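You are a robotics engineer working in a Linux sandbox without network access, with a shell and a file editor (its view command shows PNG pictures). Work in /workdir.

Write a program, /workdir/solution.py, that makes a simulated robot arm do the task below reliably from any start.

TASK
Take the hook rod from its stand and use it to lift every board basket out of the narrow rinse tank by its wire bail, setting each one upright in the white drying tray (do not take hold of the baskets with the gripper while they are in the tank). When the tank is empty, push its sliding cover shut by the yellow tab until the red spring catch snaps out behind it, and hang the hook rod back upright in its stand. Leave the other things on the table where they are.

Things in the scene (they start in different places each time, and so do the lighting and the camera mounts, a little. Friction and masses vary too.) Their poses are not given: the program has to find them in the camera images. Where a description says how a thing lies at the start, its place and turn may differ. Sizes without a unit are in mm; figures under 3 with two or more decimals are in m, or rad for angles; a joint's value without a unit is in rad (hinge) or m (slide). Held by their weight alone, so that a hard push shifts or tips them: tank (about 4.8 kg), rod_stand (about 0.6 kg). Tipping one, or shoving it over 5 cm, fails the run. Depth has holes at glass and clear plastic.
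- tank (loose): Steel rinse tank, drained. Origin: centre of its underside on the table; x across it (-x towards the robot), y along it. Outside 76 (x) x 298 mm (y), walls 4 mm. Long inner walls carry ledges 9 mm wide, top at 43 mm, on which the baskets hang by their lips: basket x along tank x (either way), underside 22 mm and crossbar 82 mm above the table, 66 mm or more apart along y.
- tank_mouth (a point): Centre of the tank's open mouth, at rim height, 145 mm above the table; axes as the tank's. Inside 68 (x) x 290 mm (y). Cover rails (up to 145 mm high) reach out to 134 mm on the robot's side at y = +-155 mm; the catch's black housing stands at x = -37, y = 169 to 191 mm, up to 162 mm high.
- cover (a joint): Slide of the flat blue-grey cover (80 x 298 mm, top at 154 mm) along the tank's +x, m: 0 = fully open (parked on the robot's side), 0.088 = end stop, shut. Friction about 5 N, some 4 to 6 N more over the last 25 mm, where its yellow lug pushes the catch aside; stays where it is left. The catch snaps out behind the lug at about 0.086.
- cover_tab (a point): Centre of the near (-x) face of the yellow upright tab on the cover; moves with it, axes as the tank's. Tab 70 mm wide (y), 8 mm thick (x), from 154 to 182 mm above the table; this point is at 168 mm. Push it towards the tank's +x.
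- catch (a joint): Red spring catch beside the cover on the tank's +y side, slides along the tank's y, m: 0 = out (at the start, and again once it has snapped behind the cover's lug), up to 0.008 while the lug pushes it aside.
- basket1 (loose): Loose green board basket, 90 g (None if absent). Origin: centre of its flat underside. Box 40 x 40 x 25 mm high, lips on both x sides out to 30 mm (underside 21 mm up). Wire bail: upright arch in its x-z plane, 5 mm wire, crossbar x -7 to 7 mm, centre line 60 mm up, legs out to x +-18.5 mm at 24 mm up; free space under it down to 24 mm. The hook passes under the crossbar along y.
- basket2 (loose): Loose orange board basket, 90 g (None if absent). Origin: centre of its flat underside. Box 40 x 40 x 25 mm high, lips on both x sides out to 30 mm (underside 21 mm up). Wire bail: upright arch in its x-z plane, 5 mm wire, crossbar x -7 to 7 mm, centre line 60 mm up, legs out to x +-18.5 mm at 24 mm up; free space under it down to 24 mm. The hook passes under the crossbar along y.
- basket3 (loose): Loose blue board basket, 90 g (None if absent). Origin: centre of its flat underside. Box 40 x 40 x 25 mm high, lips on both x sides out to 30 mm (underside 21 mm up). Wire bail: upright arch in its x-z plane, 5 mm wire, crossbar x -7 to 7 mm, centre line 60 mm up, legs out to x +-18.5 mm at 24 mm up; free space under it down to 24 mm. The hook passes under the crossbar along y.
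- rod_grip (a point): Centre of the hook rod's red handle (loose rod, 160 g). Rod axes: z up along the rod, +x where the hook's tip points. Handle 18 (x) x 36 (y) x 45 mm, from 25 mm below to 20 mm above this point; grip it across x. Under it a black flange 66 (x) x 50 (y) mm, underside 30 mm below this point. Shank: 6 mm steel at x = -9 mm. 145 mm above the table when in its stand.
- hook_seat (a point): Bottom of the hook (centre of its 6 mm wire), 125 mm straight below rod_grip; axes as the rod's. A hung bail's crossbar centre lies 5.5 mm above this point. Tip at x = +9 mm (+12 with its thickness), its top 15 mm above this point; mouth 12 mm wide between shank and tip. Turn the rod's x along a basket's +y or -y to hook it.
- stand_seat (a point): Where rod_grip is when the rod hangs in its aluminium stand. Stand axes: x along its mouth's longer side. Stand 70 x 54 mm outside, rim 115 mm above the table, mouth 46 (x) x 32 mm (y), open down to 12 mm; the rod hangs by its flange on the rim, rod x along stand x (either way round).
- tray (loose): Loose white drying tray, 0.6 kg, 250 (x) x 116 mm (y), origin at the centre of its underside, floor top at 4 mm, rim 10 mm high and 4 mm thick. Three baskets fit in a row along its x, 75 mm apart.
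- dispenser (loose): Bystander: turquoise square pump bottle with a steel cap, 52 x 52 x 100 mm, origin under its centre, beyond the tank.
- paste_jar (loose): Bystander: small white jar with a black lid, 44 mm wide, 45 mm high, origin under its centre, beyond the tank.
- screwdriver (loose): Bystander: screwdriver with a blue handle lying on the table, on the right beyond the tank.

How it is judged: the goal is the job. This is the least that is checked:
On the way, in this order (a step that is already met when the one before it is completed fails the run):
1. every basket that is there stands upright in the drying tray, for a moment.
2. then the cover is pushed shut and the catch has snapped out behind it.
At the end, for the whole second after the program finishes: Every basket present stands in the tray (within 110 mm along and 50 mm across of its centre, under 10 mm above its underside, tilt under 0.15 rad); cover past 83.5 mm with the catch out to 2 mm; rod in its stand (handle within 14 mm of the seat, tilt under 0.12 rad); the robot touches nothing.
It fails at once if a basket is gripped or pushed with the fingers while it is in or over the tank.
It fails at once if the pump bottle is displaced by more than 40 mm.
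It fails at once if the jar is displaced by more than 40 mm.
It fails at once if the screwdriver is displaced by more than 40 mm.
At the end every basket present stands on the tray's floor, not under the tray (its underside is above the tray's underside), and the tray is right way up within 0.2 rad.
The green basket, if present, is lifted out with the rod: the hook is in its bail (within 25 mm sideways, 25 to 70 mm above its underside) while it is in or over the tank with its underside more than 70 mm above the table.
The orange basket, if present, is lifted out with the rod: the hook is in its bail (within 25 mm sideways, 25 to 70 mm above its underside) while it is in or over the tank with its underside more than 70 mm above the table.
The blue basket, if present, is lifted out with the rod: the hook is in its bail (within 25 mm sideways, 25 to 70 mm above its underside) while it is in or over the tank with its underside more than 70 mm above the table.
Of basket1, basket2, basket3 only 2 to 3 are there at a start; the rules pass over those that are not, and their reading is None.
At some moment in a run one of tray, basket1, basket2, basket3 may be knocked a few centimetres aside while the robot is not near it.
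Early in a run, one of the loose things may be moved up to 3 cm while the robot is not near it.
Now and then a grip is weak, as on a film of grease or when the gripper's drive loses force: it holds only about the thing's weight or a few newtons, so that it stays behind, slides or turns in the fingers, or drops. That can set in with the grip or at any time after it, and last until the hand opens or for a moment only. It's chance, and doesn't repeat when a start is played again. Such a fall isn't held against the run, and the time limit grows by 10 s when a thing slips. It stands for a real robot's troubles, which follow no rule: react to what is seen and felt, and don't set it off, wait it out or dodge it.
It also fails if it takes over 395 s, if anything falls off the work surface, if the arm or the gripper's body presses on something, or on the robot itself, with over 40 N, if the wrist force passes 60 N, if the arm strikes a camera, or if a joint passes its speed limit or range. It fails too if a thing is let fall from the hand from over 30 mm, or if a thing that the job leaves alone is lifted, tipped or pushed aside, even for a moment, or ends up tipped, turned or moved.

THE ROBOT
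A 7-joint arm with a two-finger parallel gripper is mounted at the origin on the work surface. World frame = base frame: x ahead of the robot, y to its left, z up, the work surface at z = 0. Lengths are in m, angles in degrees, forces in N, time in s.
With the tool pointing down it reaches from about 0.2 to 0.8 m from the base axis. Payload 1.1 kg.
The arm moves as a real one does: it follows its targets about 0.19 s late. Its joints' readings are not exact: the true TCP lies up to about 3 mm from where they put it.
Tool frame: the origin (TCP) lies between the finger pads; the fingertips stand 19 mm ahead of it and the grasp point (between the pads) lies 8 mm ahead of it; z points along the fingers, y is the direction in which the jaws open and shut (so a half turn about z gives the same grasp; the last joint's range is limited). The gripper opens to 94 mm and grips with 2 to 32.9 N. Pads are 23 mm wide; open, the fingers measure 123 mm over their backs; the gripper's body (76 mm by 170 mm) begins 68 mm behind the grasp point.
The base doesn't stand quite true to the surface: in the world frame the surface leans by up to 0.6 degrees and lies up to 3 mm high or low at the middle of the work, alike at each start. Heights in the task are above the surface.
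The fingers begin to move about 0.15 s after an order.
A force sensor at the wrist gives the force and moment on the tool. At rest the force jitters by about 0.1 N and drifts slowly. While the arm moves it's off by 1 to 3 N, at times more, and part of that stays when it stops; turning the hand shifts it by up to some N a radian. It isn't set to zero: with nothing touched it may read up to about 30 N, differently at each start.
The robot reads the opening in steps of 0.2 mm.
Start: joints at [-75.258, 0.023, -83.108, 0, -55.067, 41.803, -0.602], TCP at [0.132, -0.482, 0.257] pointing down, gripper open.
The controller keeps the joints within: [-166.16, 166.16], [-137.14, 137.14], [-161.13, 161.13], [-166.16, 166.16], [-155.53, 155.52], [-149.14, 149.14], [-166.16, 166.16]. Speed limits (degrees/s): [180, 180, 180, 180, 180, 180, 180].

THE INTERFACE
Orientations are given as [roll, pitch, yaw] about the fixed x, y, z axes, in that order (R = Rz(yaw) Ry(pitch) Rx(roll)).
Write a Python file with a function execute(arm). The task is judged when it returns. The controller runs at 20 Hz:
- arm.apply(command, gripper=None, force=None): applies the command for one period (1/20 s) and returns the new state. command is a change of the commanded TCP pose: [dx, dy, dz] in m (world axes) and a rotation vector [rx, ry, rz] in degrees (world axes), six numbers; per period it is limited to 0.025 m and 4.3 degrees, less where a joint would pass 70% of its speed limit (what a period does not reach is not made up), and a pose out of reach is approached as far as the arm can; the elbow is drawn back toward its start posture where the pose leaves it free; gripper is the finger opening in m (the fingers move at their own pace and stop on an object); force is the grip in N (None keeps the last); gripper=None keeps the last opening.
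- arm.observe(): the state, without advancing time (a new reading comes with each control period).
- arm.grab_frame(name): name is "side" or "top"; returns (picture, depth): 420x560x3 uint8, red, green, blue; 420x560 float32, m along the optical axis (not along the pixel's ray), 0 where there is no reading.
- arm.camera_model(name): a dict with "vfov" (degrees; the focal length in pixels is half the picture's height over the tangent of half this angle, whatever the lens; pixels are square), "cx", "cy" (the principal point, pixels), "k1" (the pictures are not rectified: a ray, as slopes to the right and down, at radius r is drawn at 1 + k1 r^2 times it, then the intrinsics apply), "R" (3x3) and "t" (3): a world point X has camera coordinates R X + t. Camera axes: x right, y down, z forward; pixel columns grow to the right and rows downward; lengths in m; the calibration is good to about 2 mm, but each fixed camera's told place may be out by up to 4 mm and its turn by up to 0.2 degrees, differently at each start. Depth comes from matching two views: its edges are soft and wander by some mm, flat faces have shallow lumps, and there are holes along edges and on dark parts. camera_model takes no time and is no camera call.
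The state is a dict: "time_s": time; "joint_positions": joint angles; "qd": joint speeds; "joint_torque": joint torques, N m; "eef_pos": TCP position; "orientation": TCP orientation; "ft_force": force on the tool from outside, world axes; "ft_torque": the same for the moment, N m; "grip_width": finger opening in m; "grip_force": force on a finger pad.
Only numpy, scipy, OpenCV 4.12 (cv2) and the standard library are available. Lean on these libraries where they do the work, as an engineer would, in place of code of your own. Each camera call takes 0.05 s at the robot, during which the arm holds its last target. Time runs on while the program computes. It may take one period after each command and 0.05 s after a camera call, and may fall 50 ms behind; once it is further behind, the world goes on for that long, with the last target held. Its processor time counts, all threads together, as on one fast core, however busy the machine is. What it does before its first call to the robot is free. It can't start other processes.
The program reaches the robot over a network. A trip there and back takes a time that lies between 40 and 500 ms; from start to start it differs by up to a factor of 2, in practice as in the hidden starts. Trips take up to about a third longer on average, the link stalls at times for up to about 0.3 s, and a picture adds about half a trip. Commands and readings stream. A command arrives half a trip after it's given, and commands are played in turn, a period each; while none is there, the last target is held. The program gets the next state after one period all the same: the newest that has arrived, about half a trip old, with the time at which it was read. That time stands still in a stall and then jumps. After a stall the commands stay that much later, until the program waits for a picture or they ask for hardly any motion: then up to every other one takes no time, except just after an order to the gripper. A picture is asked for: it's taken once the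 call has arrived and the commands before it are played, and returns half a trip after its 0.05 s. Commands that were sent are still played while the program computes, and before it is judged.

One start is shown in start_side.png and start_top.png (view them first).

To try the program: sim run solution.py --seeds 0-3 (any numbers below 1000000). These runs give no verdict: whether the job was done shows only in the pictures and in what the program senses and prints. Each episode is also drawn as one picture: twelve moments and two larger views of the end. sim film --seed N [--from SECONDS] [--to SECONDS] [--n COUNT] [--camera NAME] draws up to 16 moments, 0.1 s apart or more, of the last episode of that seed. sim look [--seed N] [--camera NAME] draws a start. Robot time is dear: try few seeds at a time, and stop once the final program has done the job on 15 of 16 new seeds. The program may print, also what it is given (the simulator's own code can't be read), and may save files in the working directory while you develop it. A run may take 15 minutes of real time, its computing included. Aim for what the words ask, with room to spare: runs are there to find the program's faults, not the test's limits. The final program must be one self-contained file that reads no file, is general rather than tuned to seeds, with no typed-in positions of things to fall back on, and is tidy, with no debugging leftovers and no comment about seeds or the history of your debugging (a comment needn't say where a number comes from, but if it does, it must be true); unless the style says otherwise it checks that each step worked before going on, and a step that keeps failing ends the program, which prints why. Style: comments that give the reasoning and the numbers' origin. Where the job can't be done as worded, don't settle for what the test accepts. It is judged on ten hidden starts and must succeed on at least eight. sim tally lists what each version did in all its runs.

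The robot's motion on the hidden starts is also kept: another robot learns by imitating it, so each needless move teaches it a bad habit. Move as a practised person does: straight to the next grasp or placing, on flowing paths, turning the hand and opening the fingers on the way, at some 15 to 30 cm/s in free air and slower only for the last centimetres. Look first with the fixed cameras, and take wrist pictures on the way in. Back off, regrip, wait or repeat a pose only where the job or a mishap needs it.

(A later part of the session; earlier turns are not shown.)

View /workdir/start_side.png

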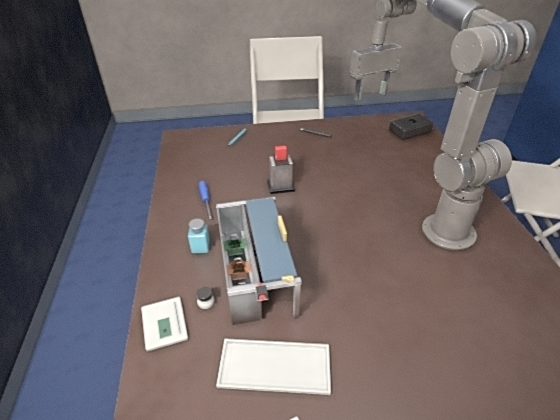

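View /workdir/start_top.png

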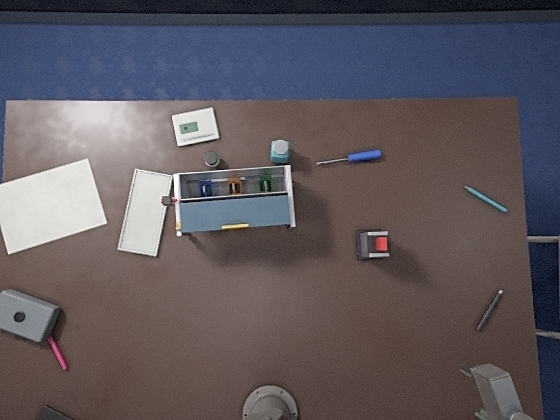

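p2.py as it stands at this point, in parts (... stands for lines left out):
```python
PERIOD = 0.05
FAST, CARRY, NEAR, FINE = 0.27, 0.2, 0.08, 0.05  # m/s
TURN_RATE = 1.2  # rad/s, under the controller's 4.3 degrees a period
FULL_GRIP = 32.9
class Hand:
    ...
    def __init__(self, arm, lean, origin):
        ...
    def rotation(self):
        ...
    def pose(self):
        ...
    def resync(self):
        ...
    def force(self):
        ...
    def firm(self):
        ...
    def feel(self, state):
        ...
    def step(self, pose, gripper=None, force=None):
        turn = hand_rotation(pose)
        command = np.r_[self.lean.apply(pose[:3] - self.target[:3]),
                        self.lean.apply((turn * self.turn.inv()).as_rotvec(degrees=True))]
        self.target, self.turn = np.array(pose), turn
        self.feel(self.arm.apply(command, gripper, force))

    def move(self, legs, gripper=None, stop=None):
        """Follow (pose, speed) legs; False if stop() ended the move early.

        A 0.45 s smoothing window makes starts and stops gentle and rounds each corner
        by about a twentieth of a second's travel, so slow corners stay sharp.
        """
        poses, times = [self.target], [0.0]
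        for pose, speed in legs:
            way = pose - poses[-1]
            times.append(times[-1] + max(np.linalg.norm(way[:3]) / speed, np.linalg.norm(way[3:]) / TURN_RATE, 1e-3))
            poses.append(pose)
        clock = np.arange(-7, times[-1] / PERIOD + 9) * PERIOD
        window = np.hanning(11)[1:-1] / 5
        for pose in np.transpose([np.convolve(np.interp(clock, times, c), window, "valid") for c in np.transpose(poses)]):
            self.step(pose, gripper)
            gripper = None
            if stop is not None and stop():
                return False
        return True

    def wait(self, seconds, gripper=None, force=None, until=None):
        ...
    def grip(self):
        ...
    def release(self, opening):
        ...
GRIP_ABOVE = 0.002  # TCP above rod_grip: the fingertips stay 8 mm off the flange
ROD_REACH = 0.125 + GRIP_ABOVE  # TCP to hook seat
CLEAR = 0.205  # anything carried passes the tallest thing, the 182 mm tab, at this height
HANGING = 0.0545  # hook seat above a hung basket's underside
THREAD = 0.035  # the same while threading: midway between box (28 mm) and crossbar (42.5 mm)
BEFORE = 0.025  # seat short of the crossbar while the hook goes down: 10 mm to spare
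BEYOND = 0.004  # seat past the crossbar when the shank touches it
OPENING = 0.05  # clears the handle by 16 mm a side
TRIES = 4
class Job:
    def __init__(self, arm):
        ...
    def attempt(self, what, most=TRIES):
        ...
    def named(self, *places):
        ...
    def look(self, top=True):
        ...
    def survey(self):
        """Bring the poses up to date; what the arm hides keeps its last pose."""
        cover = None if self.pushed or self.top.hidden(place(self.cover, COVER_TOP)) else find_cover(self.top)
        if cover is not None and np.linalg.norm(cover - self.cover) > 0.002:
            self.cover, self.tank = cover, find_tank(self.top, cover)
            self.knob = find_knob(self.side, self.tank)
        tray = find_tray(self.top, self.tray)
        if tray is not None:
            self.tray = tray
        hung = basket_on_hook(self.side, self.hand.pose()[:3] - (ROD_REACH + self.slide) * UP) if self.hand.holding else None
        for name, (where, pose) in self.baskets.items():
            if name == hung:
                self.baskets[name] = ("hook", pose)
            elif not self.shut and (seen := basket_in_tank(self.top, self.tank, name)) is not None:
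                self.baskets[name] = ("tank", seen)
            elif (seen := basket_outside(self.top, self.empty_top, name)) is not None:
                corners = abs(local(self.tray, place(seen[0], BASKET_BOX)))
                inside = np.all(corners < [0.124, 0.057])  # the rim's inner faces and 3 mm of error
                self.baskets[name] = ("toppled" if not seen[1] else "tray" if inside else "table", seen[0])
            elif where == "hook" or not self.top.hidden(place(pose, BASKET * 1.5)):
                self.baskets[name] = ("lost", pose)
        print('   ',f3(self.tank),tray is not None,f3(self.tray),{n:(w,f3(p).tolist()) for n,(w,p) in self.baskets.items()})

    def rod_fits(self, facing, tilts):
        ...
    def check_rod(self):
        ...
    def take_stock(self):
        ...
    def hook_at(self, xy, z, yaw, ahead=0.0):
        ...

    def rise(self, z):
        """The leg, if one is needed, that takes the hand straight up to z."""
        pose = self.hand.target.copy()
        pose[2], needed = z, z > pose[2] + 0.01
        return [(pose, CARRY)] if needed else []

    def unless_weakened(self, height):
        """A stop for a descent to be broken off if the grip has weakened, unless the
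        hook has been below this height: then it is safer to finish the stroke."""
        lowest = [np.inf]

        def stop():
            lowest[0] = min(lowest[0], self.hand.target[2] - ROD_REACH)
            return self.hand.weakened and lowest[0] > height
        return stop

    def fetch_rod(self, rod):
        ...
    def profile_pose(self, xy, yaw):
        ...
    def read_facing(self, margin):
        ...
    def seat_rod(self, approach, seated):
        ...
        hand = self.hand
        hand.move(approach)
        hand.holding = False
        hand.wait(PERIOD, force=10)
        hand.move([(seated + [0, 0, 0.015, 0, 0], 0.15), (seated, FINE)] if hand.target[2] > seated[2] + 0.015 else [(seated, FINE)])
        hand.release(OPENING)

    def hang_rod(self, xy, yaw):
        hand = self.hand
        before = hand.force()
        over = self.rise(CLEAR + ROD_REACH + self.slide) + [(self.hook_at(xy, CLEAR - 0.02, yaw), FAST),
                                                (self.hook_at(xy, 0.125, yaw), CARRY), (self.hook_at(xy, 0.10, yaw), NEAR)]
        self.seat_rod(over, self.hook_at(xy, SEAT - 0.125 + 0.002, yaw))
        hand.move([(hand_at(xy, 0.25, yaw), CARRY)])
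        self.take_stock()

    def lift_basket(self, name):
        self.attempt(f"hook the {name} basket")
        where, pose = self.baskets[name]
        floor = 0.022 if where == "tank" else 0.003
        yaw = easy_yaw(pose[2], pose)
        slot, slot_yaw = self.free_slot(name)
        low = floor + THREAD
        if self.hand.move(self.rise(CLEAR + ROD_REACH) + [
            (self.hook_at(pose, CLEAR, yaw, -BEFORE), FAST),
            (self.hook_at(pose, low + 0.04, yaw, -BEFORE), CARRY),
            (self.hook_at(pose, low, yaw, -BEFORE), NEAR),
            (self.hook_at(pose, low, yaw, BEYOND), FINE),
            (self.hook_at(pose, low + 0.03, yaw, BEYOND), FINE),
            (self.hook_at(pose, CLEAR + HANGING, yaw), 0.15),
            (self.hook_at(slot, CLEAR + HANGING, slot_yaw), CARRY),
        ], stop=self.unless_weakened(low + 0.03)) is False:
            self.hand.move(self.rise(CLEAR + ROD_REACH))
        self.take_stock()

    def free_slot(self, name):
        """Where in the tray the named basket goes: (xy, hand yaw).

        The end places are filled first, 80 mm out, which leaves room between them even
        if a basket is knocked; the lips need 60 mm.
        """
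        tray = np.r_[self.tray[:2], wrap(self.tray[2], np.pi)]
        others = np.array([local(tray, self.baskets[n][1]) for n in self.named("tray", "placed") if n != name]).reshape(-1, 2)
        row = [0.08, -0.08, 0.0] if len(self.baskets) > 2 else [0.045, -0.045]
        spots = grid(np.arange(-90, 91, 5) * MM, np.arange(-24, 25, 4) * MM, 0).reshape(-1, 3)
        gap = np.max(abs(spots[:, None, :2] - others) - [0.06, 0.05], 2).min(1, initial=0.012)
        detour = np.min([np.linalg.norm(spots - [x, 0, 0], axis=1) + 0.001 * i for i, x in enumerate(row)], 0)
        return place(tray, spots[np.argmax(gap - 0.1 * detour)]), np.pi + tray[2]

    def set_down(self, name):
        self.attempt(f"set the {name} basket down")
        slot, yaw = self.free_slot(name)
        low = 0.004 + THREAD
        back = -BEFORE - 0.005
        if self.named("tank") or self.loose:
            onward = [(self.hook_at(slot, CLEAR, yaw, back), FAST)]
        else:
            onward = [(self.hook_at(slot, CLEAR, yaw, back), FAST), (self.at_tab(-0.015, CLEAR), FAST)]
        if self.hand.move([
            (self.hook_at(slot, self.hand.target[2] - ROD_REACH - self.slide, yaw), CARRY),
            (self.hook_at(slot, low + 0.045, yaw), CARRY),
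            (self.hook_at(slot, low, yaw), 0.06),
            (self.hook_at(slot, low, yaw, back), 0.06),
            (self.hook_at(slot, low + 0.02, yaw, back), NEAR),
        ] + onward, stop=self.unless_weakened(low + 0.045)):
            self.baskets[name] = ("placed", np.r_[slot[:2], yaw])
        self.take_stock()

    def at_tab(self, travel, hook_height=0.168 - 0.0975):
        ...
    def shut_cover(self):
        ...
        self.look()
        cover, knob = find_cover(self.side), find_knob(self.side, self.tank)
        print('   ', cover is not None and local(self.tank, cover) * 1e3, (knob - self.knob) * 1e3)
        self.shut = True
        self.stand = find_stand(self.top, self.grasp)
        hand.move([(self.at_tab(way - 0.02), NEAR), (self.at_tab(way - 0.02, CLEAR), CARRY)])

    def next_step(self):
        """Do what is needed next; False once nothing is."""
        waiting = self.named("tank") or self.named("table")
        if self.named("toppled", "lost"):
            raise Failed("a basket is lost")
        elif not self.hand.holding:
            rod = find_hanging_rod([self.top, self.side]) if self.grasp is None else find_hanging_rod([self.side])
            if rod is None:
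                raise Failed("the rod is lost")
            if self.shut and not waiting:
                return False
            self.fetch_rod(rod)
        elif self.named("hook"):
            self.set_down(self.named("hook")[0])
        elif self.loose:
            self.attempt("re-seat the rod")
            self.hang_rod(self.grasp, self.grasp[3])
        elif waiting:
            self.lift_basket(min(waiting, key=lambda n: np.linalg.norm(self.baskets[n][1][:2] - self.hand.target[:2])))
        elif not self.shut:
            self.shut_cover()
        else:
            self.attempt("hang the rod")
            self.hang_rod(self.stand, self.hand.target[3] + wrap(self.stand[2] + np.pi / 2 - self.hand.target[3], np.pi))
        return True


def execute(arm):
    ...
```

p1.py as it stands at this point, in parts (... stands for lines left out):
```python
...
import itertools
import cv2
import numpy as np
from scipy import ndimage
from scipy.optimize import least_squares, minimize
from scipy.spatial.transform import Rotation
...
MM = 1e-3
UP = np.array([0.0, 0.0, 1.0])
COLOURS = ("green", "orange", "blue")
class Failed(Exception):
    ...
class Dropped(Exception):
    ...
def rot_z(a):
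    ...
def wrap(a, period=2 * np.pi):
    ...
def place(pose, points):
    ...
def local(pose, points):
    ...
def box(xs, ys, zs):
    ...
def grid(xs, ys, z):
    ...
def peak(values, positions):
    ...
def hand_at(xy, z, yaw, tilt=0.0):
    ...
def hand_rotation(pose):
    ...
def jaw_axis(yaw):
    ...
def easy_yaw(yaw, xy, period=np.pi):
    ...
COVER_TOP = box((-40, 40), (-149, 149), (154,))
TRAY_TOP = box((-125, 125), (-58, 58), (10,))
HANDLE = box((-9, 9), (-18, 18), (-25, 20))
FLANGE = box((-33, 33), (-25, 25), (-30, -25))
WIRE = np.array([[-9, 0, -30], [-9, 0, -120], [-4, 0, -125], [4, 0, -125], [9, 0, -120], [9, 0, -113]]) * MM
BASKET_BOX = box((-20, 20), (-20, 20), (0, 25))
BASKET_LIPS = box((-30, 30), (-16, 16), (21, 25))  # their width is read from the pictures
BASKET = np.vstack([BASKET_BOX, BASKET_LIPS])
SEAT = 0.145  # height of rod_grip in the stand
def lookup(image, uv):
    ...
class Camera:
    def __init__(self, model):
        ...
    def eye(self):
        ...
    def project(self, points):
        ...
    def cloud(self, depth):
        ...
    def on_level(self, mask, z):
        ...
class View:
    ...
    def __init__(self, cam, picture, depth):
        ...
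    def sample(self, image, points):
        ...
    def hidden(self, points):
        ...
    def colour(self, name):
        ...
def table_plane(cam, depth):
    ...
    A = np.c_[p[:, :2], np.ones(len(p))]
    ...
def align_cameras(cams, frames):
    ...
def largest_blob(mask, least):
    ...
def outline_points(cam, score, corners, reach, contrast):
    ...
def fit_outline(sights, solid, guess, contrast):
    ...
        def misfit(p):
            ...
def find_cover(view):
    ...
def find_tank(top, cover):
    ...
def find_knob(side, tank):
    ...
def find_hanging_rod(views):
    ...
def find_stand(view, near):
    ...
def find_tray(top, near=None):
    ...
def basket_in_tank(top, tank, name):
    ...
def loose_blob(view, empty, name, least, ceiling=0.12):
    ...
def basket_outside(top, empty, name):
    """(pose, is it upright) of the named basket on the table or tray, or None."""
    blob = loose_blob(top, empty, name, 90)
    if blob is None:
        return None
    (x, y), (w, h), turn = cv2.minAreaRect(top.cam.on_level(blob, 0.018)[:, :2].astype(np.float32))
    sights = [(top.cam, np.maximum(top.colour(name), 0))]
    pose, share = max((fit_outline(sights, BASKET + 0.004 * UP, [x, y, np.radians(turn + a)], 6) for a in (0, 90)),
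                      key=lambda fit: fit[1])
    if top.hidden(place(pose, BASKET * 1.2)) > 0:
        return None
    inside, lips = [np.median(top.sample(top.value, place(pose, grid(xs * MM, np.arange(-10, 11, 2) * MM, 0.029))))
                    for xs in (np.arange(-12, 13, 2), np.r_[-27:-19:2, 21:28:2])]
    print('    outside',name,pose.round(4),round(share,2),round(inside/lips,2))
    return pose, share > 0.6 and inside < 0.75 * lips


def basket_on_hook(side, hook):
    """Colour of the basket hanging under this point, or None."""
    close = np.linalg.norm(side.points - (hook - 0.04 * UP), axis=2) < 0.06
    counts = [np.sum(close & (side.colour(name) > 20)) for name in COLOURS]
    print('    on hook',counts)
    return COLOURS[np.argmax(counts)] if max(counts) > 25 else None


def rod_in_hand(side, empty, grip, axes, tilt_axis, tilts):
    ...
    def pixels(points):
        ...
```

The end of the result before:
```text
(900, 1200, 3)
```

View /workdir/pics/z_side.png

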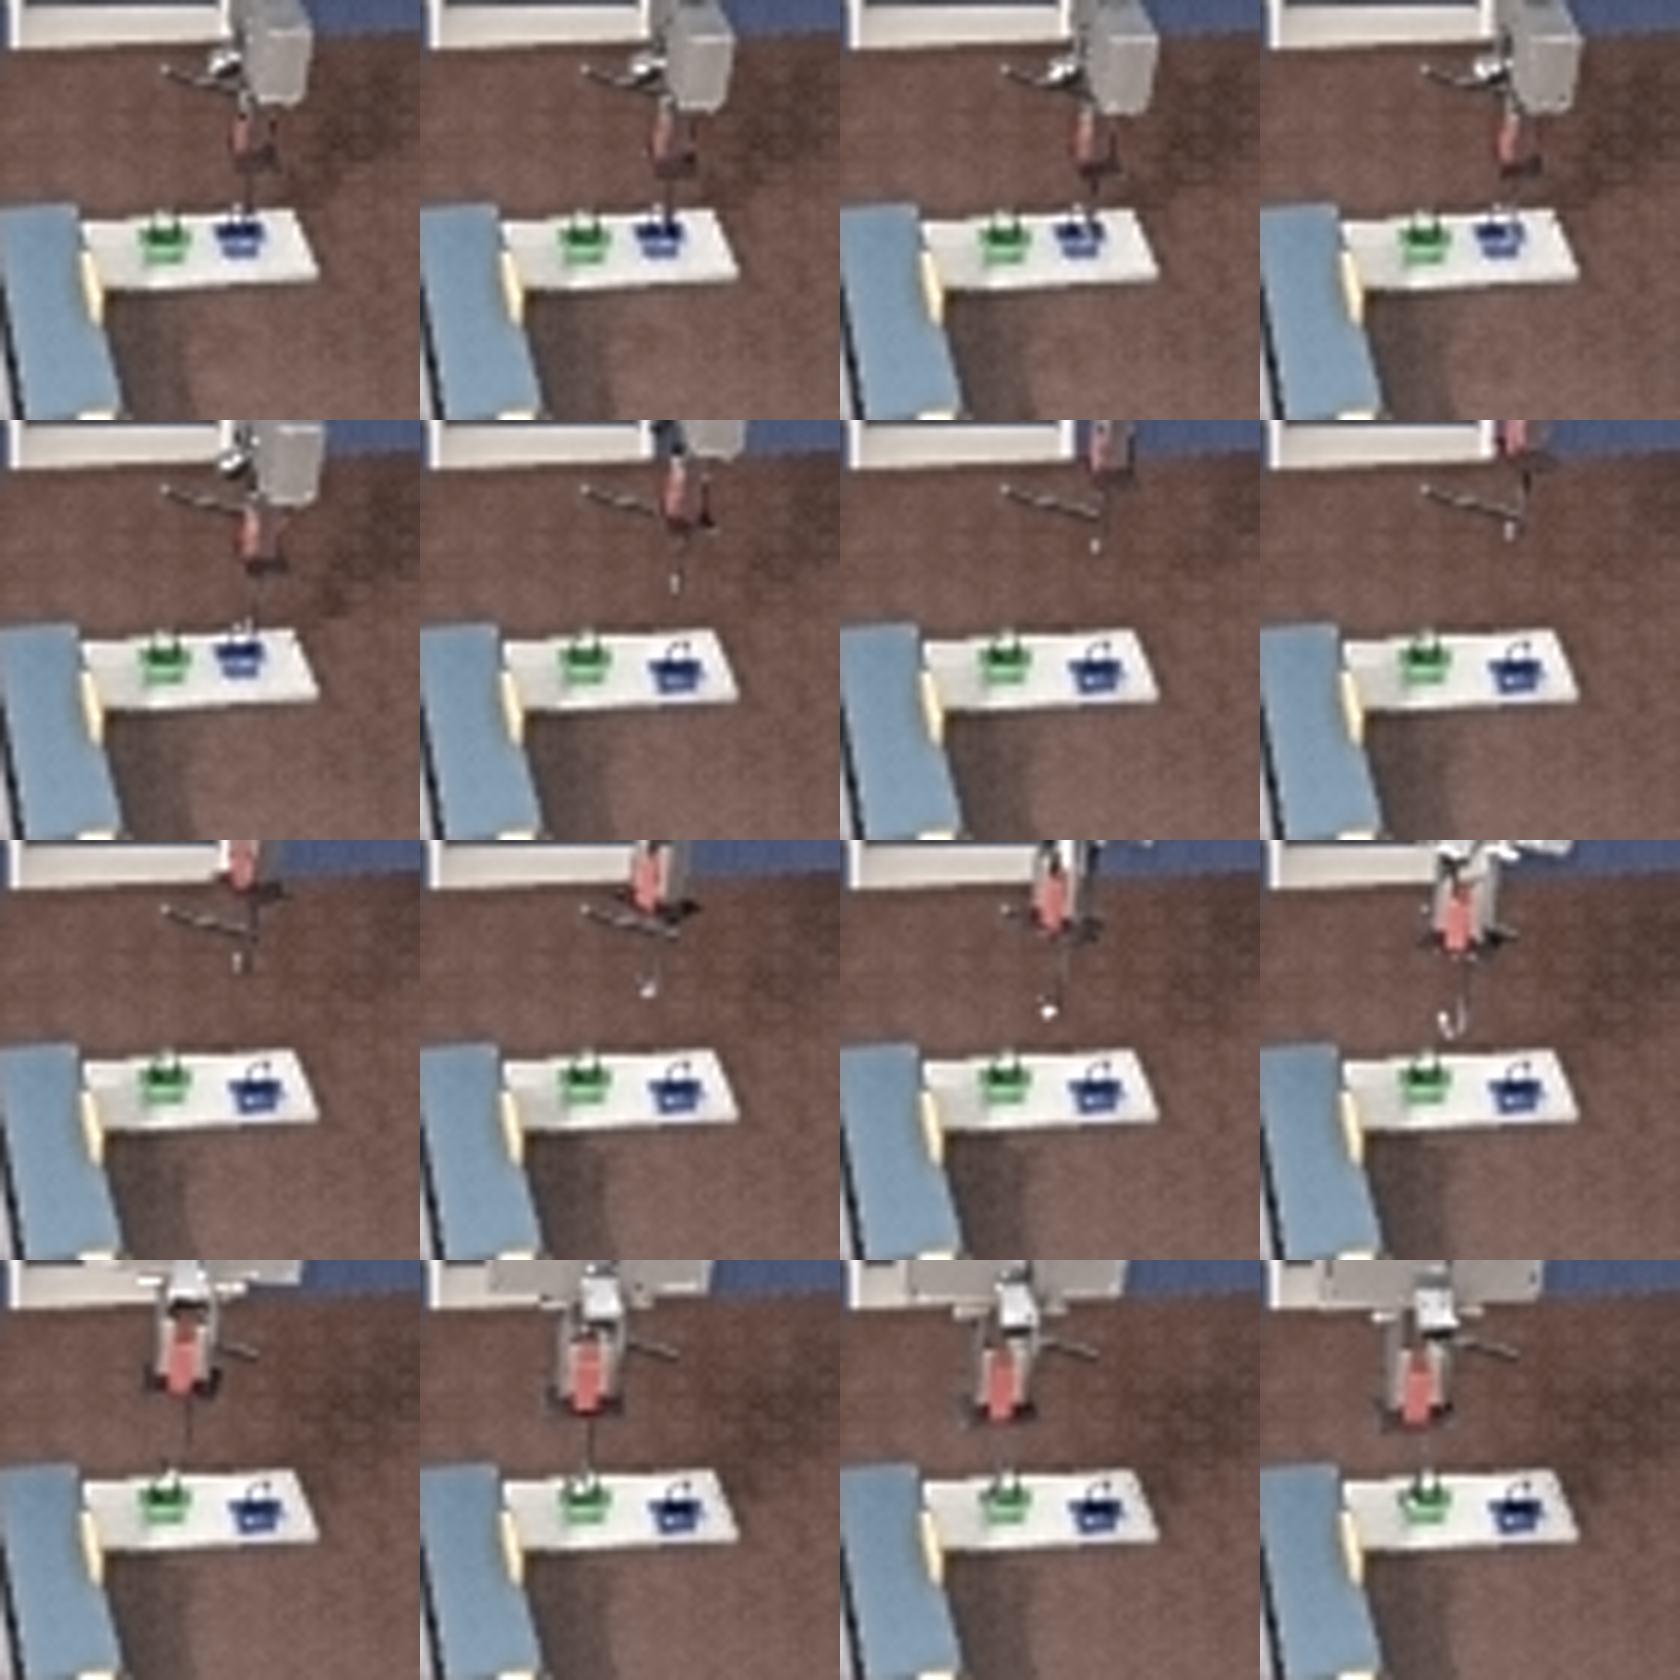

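```bash
cd /workdir; python3 - <<'E'
s=open('p2.py').read()
def rep(a,b,new):
    global s
    i=s.index(a); j=s.index(b,i); s=s[:i]+new+s[j:]
rep('    def move(self','    def wait(','''    def path(self, legs):
        """One pose per period along (pose, speed) legs.

        A 0.45 s smoothing window makes starts and stops gentle and rounds each corner
        by about a twentieth of a second's travel, so slow corners stay sharp.
        """
        poses, times = [self.target], [0.0]
        for pose, speed in legs:
            way = pose - poses[-1]
            times.append(times[-1] + max(np.linalg.norm(way[:3]) / speed, np.linalg.norm(way[3:]) / TURN_RATE, 1e-3))
            poses.append(pose)
        clock = np.arange(-7, times[-1] / PERIOD + 9) * PERIOD
        window = np.hanning(11)[1:-1] / 5
        return np.transpose([np.convolve(np.interp(clock, times, c), window, "valid") for c in np.transpose(poses)])

    def move(self, legs, gripper=None, stop=None):
        """Follow the legs; False if stop() ended the move early."""
        for pose in self.path(legs):
            self.step(pose, gripper)
            gripper = None
            if stop is not None and stop():
                return False
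        return True

''')
rep('            elif where == "hook" or not','        print(','''            elif where == "hook" or not self.top.hidden(place(pose, AROUND_BASKET)):
                self.baskets[name] = ("lost", pose)
''')
s=s.replace('TRIES = 4\n','TRIES = 4\nAROUND_BASKET = grid(np.arange(-50, 51, 10) * MM, np.arange(-50, 51, 10) * MM, 0.03)\n')
rep('    def rise(','    def unless_weak','''    def route(self, goal, below, speed=FAST, start=None):
        """Legs to the goal that keep the load, which ends this far below the TCP, over
        everything on the way: a string pulled taut over the obstacles. Where start or goal
        lies among them, the path leaves or arrives vertically."""
        start = self.hand.target if start is None else start
        share = np.linspace(0, 1, 41)
        poses = start + share[:, None] * (goal - start)
        x, y = local(self.tank, poses).T
        tab = local(self.tank, self.cover)[0] - 0.036
        room = 0.06  # a basket's half diagonal, and what the smoothing takes off corners
        tops = np.select([(abs(x - tab) < room) & (abs(y) < 0.035 + room),
                          (abs(x + 0.048) < 0.086 + room) & (abs(y - 0.015) < 0.18 + room),
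                          np.linalg.norm(poses[:, :2] - self.grasp[:2], axis=1) < 0.035 + room],
                         [0.182, 0.162, 0.115], 0.067)  # tab, tank with its catch, stand; else a bail
        heights = np.maximum(poses[:, 2], tops + 0.025 + below)
        corners = [0]
        while corners[-1] < 40:
            i = corners[-1]
            slopes = (heights[i + 1:] - heights[i]) / (share[i + 1:] - share[i])
            corners.append(40 - int(np.argmax(slopes[::-1] > slopes.max() - 1e-6)))
        poses[:, 2] = heights
        return [(poses[0], min(speed, CARRY))] + [(pose, speed) for pose in poses[corners[1:]]] + [(goal, CARRY)]

    def rise(self, z):
        """The leg that takes the hand straight up to z, unless it is higher already."""
        pose = self.hand.target.copy()
        pose[2] = max(pose[2], z)
        return [(pose, CARRY)]

''')
rep('    def hang_rod(','    def free_slot','''    def hang_rod(self, xy, yaw):
        over = self.route(self.hook_at(xy, 0.135, yaw), ROD_REACH + self.slide) + [(self.hook_at(xy, 0.10, yaw), NEAR)]
        self.seat_rod(over, self.hook_at(xy, SEAT - 0.125 + 0.002, yaw))
        self.hand.move([(hand_at(xy, 0.25, yaw), CARRY)])
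        self.take_stock()

    def lift_basket(self, name):
        self.attempt(f"hook the {name} basket")
        where, pose = self.baskets[name]
        low = THREAD + (0.022 if where == "tank" else 0.003)
        yaw = easy_yaw(pose[2], pose)
        slot, slot_yaw = self.free_slot(name)
        hooked = self.hook_at(pose, low + 0.03, yaw, BEYOND)
        legs = self.route(self.hook_at(pose, low + 0.04, yaw, -BEFORE), ROD_REACH) + [
            (self.hook_at(pose, low, yaw, -BEFORE), NEAR),
            (self.hook_at(pose, low, yaw, BEYOND), FINE),
            (hooked, FINE),
        ] + self.route(self.hook_at(slot, 0.21, slot_yaw), ROD_REACH + HANGING, CARRY, hooked)
        if not self.hand.move(legs, stop=self.unless_weakened(low + 0.03)):
            self.hand.move(self.rise(CLEAR + ROD_REACH))
        self.take_stock()

''')
rep('        back = -BEFORE','    def next_step','''        free = self.hook_at(slot, low + 0.025, yaw, -BEFORE - 0.005)
        if self.named("tank") or self.loose:  # stop beside the tank, where the arm leaves it in view
            x, y = local(self.tank, slot)
            onward = self.hook_at(place(self.tank, [0.75 * x, np.sign(y) * min(abs(y), 0.26), 0]), 0.19, np.pi + self.tank[2])
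        else:
            onward = self.at_tab(-0.02, CLEAR)
        legs = [(self.hook_at(slot, self.hand.target[2] - ROD_REACH - self.slide, yaw), CARRY),
                (self.hook_at(slot, low + 0.045, yaw), CARRY),
                (self.hook_at(slot, low, yaw), 0.06),
                (self.hook_at(slot, low, yaw, -BEFORE - 0.005), 0.06),
                (free, NEAR)] + self.route(onward, ROD_REACH, start=free)
        if self.hand.move(legs, stop=self.unless_weakened(low + 0.045)):
            self.baskets[name] = ("placed", np.r_[slot[:2], yaw])
        else:
            self.hand.move(self.rise(CLEAR + ROD_REACH))
        self.take_stock()

    def at_tab(self, travel, hook_height=0.168 - 0.0975):
        """Hand pose with the flange's end on the middle of the tab, the cover this far
        on from where it is. The jaws lie along the push, so the pads' faces take it."""
        xy = place(self.tank, [local(self.tank, self.cover)[0] + travel - 0.040 - 0.033, 0, 0])
        side = np.sign(local(self.tank, self.grasp)[1])
        return self.hook_at(xy, hook_height, np.pi + self.tank[2] + side * np.pi / 2)

    def shut_cover(self):
        """Push the cover to its stop, counting the way from where the tab is felt."""
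        self.attempt("shut the cover")
        hand = self.hand
        self.pushed = True
        way = -local(self.tank, self.cover)[0]
        along = rot_z(self.tank[2])[:, 0]
        tab = self.at_tab(0)[:3]
        legs = self.route(self.at_tab(-0.02), ROD_REACH) + [
            (self.at_tab(max(way - 0.03, 0)), FINE),
            (self.at_tab(way + 0.003), 0.02)]  # pushed fast against the catch, the tank slides
        unloaded, met, applied = [hand.force() @ along], None, 0.0
        for pose in hand.path(legs):
            applied += np.clip((met or 0) - applied, -0.3 * MM, 0.3 * MM)
            hand.step(pose + np.r_[applied * along, 0, 0])
            off = hand.pose()[:3] - tab
            if off @ along < -0.01 or off[2] > 0.02:
                unloaded.append(hand.force() @ along)
            elif met is None and hand.force() @ along < np.median(unloaded[-10:]) - 2.5:  # half the cover's friction
                met = np.clip(off @ along - 0.0015, -0.008, 0.008)  # readings are 2.5 mm apart
        hand.wait(0.4)  # under load the arm is slow over the last millimetres
        print('    met',met)
        hand.move([(self.at_tab(way - 0.02), NEAR), (self.at_tab(way - 0.02, 0.16), CARRY)])
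        self.look()
        cover, knob = find_cover(self.side), find_knob(self.side, self.tank)
        print('   ', cover is not None and local(self.tank, cover) * 1e3, (knob - self.knob) * 1e3)
        self.shut = True
        self.stand = find_stand(self.top, self.grasp)
        print('    stand',self.stand,find_stand(self.side, self.grasp),self.grasp)

''')
s=s.replace("""            if self.shut and not waiting:
""","""            if self.shut and not waiting:
                print('    rod in stand',local(self.stand,rod)*1e3)
""")
open('p2.py','w').write(s)
s=open('p1.py').read()
s=s.replace("""    print('    outside',name,pose.round(4),round(share,2),round(inside/lips,2))
""","""    if share<.85 or inside>.62*lips: print('    outside',name,pose.round(4),round(share,2),round(inside/lips,2))
""").replace("    print('    on hook',counts)\n","    if 0<max(counts)<50: print('    on hook',counts)\n")
open('p1.py','w').write(s)
E
cat p1.py p2.py dev.py > exp.py; sim run exp.py --seeds 4-9
```

```text
seed 4: ran (62.72 s, 1.17 s of it while the program computed)
  peaks (forces smoothed over 0.04 s; joint_speed as a share of its limit): {'wrist_N': 9.38, 'joint_speed': 0.44}
  printed:
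      1.0 s: take the rod
    !! firm 7.66
        facing 0.299 0.277
        facing 0.215 0.259
        rod [ 0.26  1.51 -1.3  18.  ] [0.26 1.51 2.54 0.  ] False
        [ 662.5 -112.    -7.4] True [ 478.1 -391.    -0.6] {'green': ('tank', [652.7, -207.7, -7.4]), 'orange': ('tank', [671.4, -22.9, -7.4]), 'blue': ('tank', [663.6, -107.3, -7.4])}
     12.3 s: hook the orange basket
        rod [ 0.43 -8.45  0.08  0.  ] [ 0.4  -3.38  0.03  0.  ] False
        [ 662.5 -112.    -7.4] True [ 478.1 -390.5   -0.3] {'green': ('tank', [651.8, -207.2, -7.4]), 'orange': ('hook', [671.4, -22.9, -7.4]), 'blue': ('tank', [663.2, -107.2, -7.4])}
     19.6 s: set the orange basket down
        rod [ 0.37 -1.71  0.03  0.  ] [ 0.37 -1.71  0.03  0.  ] False
        [ 662.5 -112.    -7.4] True [ 478.5 -389.8   -0.4] {'green': ('tank', [652.7, -207.5, -7.4]), 'orange': ('placed', [558.1, -390.9, 179.7]), 'blue': ('tank', [663.0, -107.2, -7.4])}
     23.8 s: hook the green basket
        rod [ 0.51 -1.69 -0.12  0.  ] [ 0.51 -1.69 -0.12  0.  ] False
        [ 662.5 -112.    -7.4] True [ 477.8 -390.2   -1.1] {'green': ('hook', [652.7, -207.5, -7.4]), 'orange': ('tray', [557.2, -393.9, 176.8]), 'blue': ('tank', [663.2, -106.9, -7.4])}
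     30.6 s: set the green basket down
        rod [ 0.54 -5.11  1.38  0.  ] [ 0.54 -3.4  -0.15  0.  ] False
        [ 662.5 -112.    -7.4] True [ 477.9 -390.3   -0.9] {'green': ('tray', [395.7, -393.3, 177.2]), 'orange': ('tray', [557.2, -393.8, 176.6]), 'blue': ('tank', [663.4, -106.9, -7.4])}
     35.0 s: hook the blue basket
        rod [ 0.37 -1.69 -3.29  3.  ] [ 0.35 -3.38 -0.11  0.  ] False
        [ 662.5 -112.    -7.4] True [ 477.7 -390.2   -0.7] {'green': ('tray', [395.4, -393.2, 177.5]), 'orange': ('tray', [557.0, -393.7, 175.7]), 'blue': ('hook', [663.4, -106.9, -7.4])}
     42.4 s: set the blue basket down
        rod [ 0.31 -3.07 -0.13  0.  ] [ 0.31 -3.07 -0.13  0.  ] False
        [ 662.5 -112.    -7.4] True [ 477.8 -391.6   -0.6] {'green': ('tray', [395.3, -392.9, 178.7]), 'orange': ('tray', [556.6, -393.7, 178.4]), 'blue': ('placed', [477.7, -390.2, 179.3])}
     47.7 s: shut the cover
        met -0.0022162922877606754
        False [ 0.32685435 -0.09126339]
        stand [0.49484983 0.33925965 0.17381467] [0.49227405 0.34031403 0.18089267] [0.49355954 0.33981731 0.147      3.30970385 0.        ]
     54.5 s: hang the rod
        [ 662.5 -112.    -7.4] True [ 477.8 -390.9   -0.6] {'green': ('tray', [395.5, -393.4, 177.4]), 'orange': ('tray', [556.6, -393.7, 177.6]), 'blue': ('tray', [475.9, -392.6, 180.1])}
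        rod in stand [-2.25620493 -1.87877347]
    Done: baskets in the tray, cover latched, rod in its stand.
    saved 6448
seed 5: ran (53.6 s, 0.96 s of it while the program computed)
  peaks (forces smoothed over 0.04 s; joint_speed as a share of its limit): {'wrist_N': 3.35, 'joint_speed': 0.42}
  printed:
      1.2 s: take the rod
    !! firm 6.26
        facing 0.173 0.303
        rod [ 0.3  -0.   -1.47  0.  ] [ 0.3  -0.   -1.47  0.  ] False
        [682.5 -15.7  -3.7] True [401.5 418.5  -6.3] {'green': ('tank', [681.2, -6.2, -3.7]), 'orange': ('tank', [686.5, 67.2, -3.7]), 'blue': ('tank', [678.6, -100.4, -3.7])}
      9.9 s: hook the blue basket
        rod [0.33 0.   0.89 0.  ] [0.33 0.   0.89 0.  ] False
        [682.5 -15.7  -3.7] True [401.5 418.5  -6.3] {'green': ('tank', [682.7, -5.8, -3.7]), 'orange': ('tank', [686.3, 66.7, -3.7]), 'blue': ('hook', [678.6, -100.4, -3.7])}
     18.4 s: set the blue basket down
        rod [0.35 0.   0.   0.  ] [0.35 0.   0.   0.  ] False
        [682.5 -15.7  -3.7] False [401.5 418.5  -6.3] {'green': ('tank', [683.0, -5.8, -3.7]), 'orange': ('tank', [686.9, 66.7, -3.7]), 'blue': ('placed', [481.0, 409.6, 173.7])}
     23.6 s: hook the orange basket
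        rod [0.33 0.   1.79 0.  ] [0.33 0.   1.79 0.  ] False
        outside blue [0.4854 0.4142 0.0071] 1.0 0.63
        [682.5 -15.7  -3.7] True [401.6 418.4  -6.2] {'green': ('tank', [681.4, -6.0, -3.7]), 'orange': ('hook', [686.9, 66.7, -3.7]), 'blue': ('tray', [485.4, 414.2, 0.4])}
     31.9 s: set the orange basket down
        rod [0.31 0.   0.   0.  ] [0.31 0.   0.   0.  ] False
        [682.5 -15.7  -3.7] False [401.6 418.4  -6.2] {'green': ('tank', [681.3, -6.0, -3.7]), 'orange': ('placed', [322.0, 427.1, 173.8]), 'blue': ('tray', [485.4, 414.2, 0.4])}
     37.0 s: hook the green basket
        rod [0.32 0.   1.79 0.  ] [0.32 0.   1.79 0.  ] False
        outside orange [0.3299 0.4304 2.934 ] 0.61 0.74
        outside blue [0.4854 0.4141 0.0027] 1.0 0.64
        [682.5 -15.7  -3.7] True [401.5 418.2  -6.3] {'green': ('hook', [681.3, -6.0, -3.7]), 'orange': ('tray', [329.9, 430.4, 168.1]), 'blue': ('tray', [485.4, 414.1, 0.2])}
     45.9 s: set the green basket down
        rod [ 0.37 15.2   0.31 -9.  ] [ 0.35  1.52 -1.24  0.  ] False
        outside green [0.4066 0.4223 2.9793] 0.93 0.67
        outside orange [0.3308 0.4299 2.96  ] 0.75 0.76
        [682.5 -15.7  -3.7] True [401.6 418.5  -6.2] {'green': ('tray', [406.6, 422.3, 170.7]), 'orange': ('toppled', [330.8, 429.9, 169.6]), 'blue': ('tray', [498.2, 379.0, 175.0])}
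    Stopped: a basket is lost.
    saved 18496
seed 6: ran (80.19 s, 1.45 s of it while the program computed)
  peaks (forces smoothed over 0.04 s; joint_speed as a share of its limit): {'wrist_N': 9.98, 'joint_speed': 0.5}
  printed:
      0.9 s: take the rod
    !! firm 5.55
        facing 0.24 0.479
        rod [ 0.49 -1.64 -1.58  3.  ] [ 0.48 -1.64 -0.02  0.  ] False
        [ 670.6 -105.9   -2.2] True [487.8 305.1   8.1] {'green': ('tank', [667.4, -186.9, -2.2]), 'orange': ('tank', [673.6, -23.9, -2.2]), 'blue': ('tank', [671.3, -111.8, -2.2])}
      8.7 s: hook the green basket
        rod [0.29 2.72 0.09 0.  ] [0.29 2.72 0.09 0.  ] False
        [ 670.6 -105.9   -2.2] True [487.9 304.8   7.8] {'green': ('hook', [667.4, -186.9, -2.2]), 'orange': ('tank', [673.5, -24.1, -2.2]), 'blue': ('tank', [671.2, -111.7, -2.2])}
     16.7 s: set the green basket down
        rod [ 0.35  2.89 -3.38  3.  ] [0.35 2.89 0.   0.  ] False
        [ 670.6 -105.9   -2.2] False [487.9 304.8   7.8] {'green': ('placed', [567.2, 315.7, 187.8]), 'orange': ('tank', [673.4, -24.0, -2.2]), 'blue': ('tank', [671.4, -111.8, -2.2])}
     21.4 s: hook the orange basket
        rod [0.27 2.73 0.44 0.  ] [0.27 2.73 0.44 0.  ] False
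        [ 670.6 -105.9   -2.2] True [502.  367.1   8.8] {'green': ('table', [570.6, 310.3, 5.5]), 'orange': ('hook', [673.4, -24.0, -2.2]), 'blue': ('tank', [671.5, -111.6, -2.2])}
     28.6 s: set the orange basket down
        rod [ 0.45  2.88 -1.14  0.  ] [ 0.45  2.88 -1.14  0.  ] False
        [ 670.6 -105.9   -2.2] True [501.8 369.7   7.8] {'green': ('table', [570.6, 310.3, 5.5]), 'orange': ('placed', [581.0, 379.4, 188.8]), 'blue': ('tank', [671.6, -111.6, -2.2])}
     34.5 s: hook the blue basket
        rod [0.27 2.72 1.39 0.  ] [0.27 2.72 1.39 0.  ] False
        [ 670.6 -105.9   -2.2] True [501.9 367.3   8.8] {'green': ('table', [570.3, 310.2, 5.9]), 'orange': ('tray', [581.8, 385.4, 7.1]), 'blue': ('hook', [671.6, -111.6, -2.2])}
     42.7 s: set the blue basket down
        rod [  0.35   1.53   1.43 -24.  ] [ 0.34  0.   -2.71  0.  ] False
        [ 670.6 -105.9   -2.2] True [502.  368.2   8.4] {'green': ('table', [570.3, 310.1, 5.3]), 'orange': ('tray', [581.9, 385.6, 6.7]), 'blue': ('tray', [421.5, 357.6, 7.8])}
     48.7 s: hook the green basket
        rod [0.36 4.08 1.31 0.  ] [0.36 4.08 1.31 0.  ] False
        [ 670.6 -105.9   -2.2] True [502.1 366.9   7.8] {'green': ('table', [571.9, 292.9, 9.7]), 'orange': ('tray', [581.9, 385.4, 7.1]), 'blue': ('tray', [421.4, 357.6, 6.8])}
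     54.8 s: hook the green basket
        rod [0.31 4.08 1.32 0.  ] [0.31 4.08 1.32 0.  ] False
        [ 670.6 -105.9   -2.2] True [502.1 366.7   7.8] {'green': ('hook', [571.9, 292.9, 9.7]), 'orange': ('tray', [581.6, 385.4, 7.2]), 'blue': ('tray', [421.4, 357.6, 8.3])}
     59.6 s: set the green basket down
        rod [ 0.36  0.   -2.71  0.  ] [ 0.36  0.   -2.71  0.  ] False
        [ 670.6 -105.9   -2.2] True [502.  367.6   8.1] {'green': ('tray', [503.1, 368.8, 6.4]), 'orange': ('tray', [581.7, 385.4, 5.2]), 'blue': ('tray', [421.3, 357.7, 7.7])}
     65.4 s: shut the cover
        met -0.0018132044005655305
        [ 0.43711829 -0.11291157] [ 0.20081426 -0.47345064]
        stand [ 0.54131765 -0.40308067 -0.20733455] None [ 0.54066559 -0.40474937  0.147       3.08823746  0.        ]
     72.5 s: hang the rod
        [ 670.6 -105.9   -2.2] True [502.  367.6   8.1] {'green': ('tray', [503.1, 368.8, 6.3]), 'orange': ('tray', [581.6, 385.3, 5.3]), 'blue': ('tray', [421.3, 357.7, 7.2])}
    Stopped: the rod is lost.
    saved 33049
seed 7: ran (59.61 s, 0.74 s of it while the program computed)
  peaks (forces smoothed over 0.04 s; joint_speed as a share of its limit): {'wrist_N': 9.86, 'joint_speed': 0.29}
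  printed:
      1.3 s: take the rod
    !! firm 8.68
    !! WEAK 8.9 18.5 [ 0.48   0.453  0.148  3.679 -0.003]
    weak at grip 8.9 18.501438796520233
      8.9 s: take the rod
    !! firm 11.65
        facing 0.236 0.324
        rod [ 0.32 -1.39 -2.    0.  ] [ 0.32 -1.39 -2.    0.  ] False
        [596.3 109.4  -4.6] True [ 496.6 -428.2   -5.1] {'green': ('tank', [595.9, 111.9, -4.6]), 'blue': ('tank', [589.5, 23.0, -4.6])}
     15.1 s: hook the green basket
        rod [ 0.39 -1.68 -1.57  0.  ] [ 0.39 -1.68 -1.57  0.  ] False
        [596.3 109.4  -4.6] True [ 496.7 -427.8   -4.8] {'green': ('hook', [595.9, 111.9, -4.6]), 'blue': ('tank', [589.1, 23.1, -4.6])}
     23.7 s: set the green basket down
        rod [ 0.42 -0.   -1.38  0.  ] [ 0.42 -0.   -1.38  0.  ] False
        [596.3 109.4  -4.6] True [ 496.  -429.7   -5.4] {'green': ('tray', [492.5, -460.2, 174.6]), 'blue': ('tank', [589.0, 22.9, -4.6])}
     29.0 s: hook the blue basket
        rod [ 0.45 -1.68 -1.55  0.  ] [ 0.45 -1.68 -1.55  0.  ] False
        [596.3 109.4  -4.6] True [ 496.7 -427.7   -4.7] {'green': ('tray', [492.6, -460.1, 174.0]), 'blue': ('hook', [589.0, 22.9, -4.6])}
     36.9 s: set the blue basket down
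        rod [ 0.38 -1.42 -3.54  0.  ] [ 0.38 -1.42 -3.54  0.  ] False
        [596.3 109.4  -4.6] True [ 496.7 -428.2   -5.1] {'green': ('tray', [492.7, -460.2, 173.9]), 'blue': ('tray', [572.7, -436.8, 174.2])}
     43.3 s: shut the cover
        met -0.004160472949485858
        [-0.21147946  0.26077391] [ 0.03516074 -0.14171318]
        stand [0.48027392 0.45293789 0.43444162] [0.4802311  0.45392914 0.4361302 ] [0.47976847 0.45314958 0.147      3.67922914 0.        ]
     51.0 s: hang the rod
        [596.3 109.4  -4.6] True [ 496.6 -428.2   -5.1] {'green': ('tray', [492.7, -460.2, 174.2]), 'blue': ('tray', [572.0, -436.7, 175.2])}
        rod in stand [ 2.43914732 -2.54979101]
    Done: baskets in the tray, cover latched, rod in its stand.
    saved 8389
seed 8: ran (2.63 s, 0.19 s of it while the program computed)
  peaks (forces smoothed over 0.04 s; joint_speed as a share of its limit): {'wrist_N': 0.02, 'joint_speed': 0.0}
  printed:
    Stopped: the tray, the catch or the baskets are not to be seen.
    saved 20798
seed 9: ran (62.63 s, 1.07 s of it while the program computed)
  peaks (forces smoothed over 0.04 s; joint_speed as a share of its limit): {'wrist_N': 10.14, 'joint_speed': 0.39}
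  printed:
      1.0 s: take the rod
    !! firm 5.62
        facing 0.298 0.471
        rod [ 0.47  3.31 -2.97  0.  ] [ 0.47  3.31 -2.97  0.  ] False
        [629.7 -61.7   5. ] True [528.  385.1 -10.2] {'green': ('tank', [629.2, -49.3, 5.0]), 'orange': ('tank', [637.3, -155.7, 5.0]), 'blue': ('tank', [622.4, 32.5, 5.0])}
      9.0 s: hook the orange basket
        rod [0.25 4.21 0.02 3.  ] [0.22 4.21 1.87 0.  ] False
        [629.6 -62.    4.8] True [527.9 384.9 -10.3] {'green': ('tank', [627.9, -50.0, 4.8]), 'orange': ('hook', [637.3, -155.7, 5.0]), 'blue': ('tank', [622.9, 32.6, 4.8])}
     17.2 s: set the orange basket down
        rod [0.49 2.93 1.07 0.  ] [0.49 2.93 1.07 0.  ] False
        [629.6 -62.    4.8] False [527.9 384.9 -10.3] {'green': ('tank', [628.0, -49.9, 4.8]), 'orange': ('placed', [606.6, 370.6, 169.7]), 'blue': ('tank', [622.7, 32.6, 4.8])}
     22.1 s: hook the blue basket
        rod [ 0.31  2.82 -0.48  3.  ] [0.31 2.82 1.34 0.  ] False
        [629.6 -62.    4.8] True [528.1 385.1 -10.2] {'green': ('tank', [627.6, -50.7, 4.8]), 'orange': ('tray', [610.2, 379.1, 169.9]), 'blue': ('hook', [622.7, 32.6, 4.8])}
     29.3 s: set the blue basket down
        rod [0.31 1.47 0.11 0.  ] [0.31 1.47 0.11 0.  ] False
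        [629.6 -62.    4.8] True [528.7 386.9 -10.8] {'green': ('tank', [627.0, -50.1, 4.8]), 'orange': ('tray', [610.2, 379.1, 169.9]), 'blue': ('placed', [449.3, 399.3, 169.8])}
     34.2 s: hook the green basket
        rod [0.25 2.81 1.14 0.  ] [0.25 2.81 1.14 0.  ] False
        outside blue [0.4334 0.4295 2.9724] 1.0 0.73
        [629.6 -62.    4.8] True [527.4 385.2 -10.1] {'green': ('hook', [627.0, -50.1, 4.8]), 'orange': ('tray', [610.0, 379.0, 169.5]), 'blue': ('tray', [433.4, 429.5, 170.3])}
     41.9 s: set the green basket down
        rod [  0.16   3.1   -5.14 -24.  ] [ 0.14  3.1  -6.49  0.  ] False
        outside green [0.5308 0.394  2.9283] 1.0 0.63
        outside blue [0.434  0.4307 3.0151] 1.0 0.69
        [628.4 -50.    4.9] True [527.5 385.5 -10.1] {'green': ('tray', [530.8, 394.0, 167.8]), 'orange': ('tray', [610.0, 379.1, 168.2]), 'blue': ('tray', [434.0, 430.7, 172.8])}
     47.9 s: shut the cover
        met -0.006094997237924884
        [  0.30386334 -11.98782222] [0.12301269 0.03038605]
        stand [ 0.43436051 -0.26479477 -0.07624237] [ 0.43577065 -0.25979961 -0.05755705] [ 0.43460923 -0.26602546  0.147       2.96456942  0.        ]
     54.8 s: hang the rod
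        outside green [0.5307 0.394  2.9445] 1.0 0.64
        outside blue [0.4339 0.4303 3.0028] 1.0 0.71
        [628.4 -50.    4.9] True [527.5 385.4 -10.1] {'green': ('tray', [530.7, 394.0, 168.7]), 'orange': ('tray', [610.0, 379.1, 168.5]), 'blue': ('tray', [433.9, 430.3, 172.0])}
        rod in stand [3.47170642 4.11768697]
    Done: baskets in the tray, cover latched, rod in its stand.
    saved 8269
seed 4 drawn, picture: /workdir/pics/film_21_4.png
seed 5 drawn, picture: /workdir/pics/film_21_5.png
seed 6 drawn, picture: /workdir/pics/film_21_6.png
seed 7 drawn, picture: /workdir/pics/film_21_7.png
seed 9 drawn, picture: /workdir/pics/film_21_9.png
6 run
```

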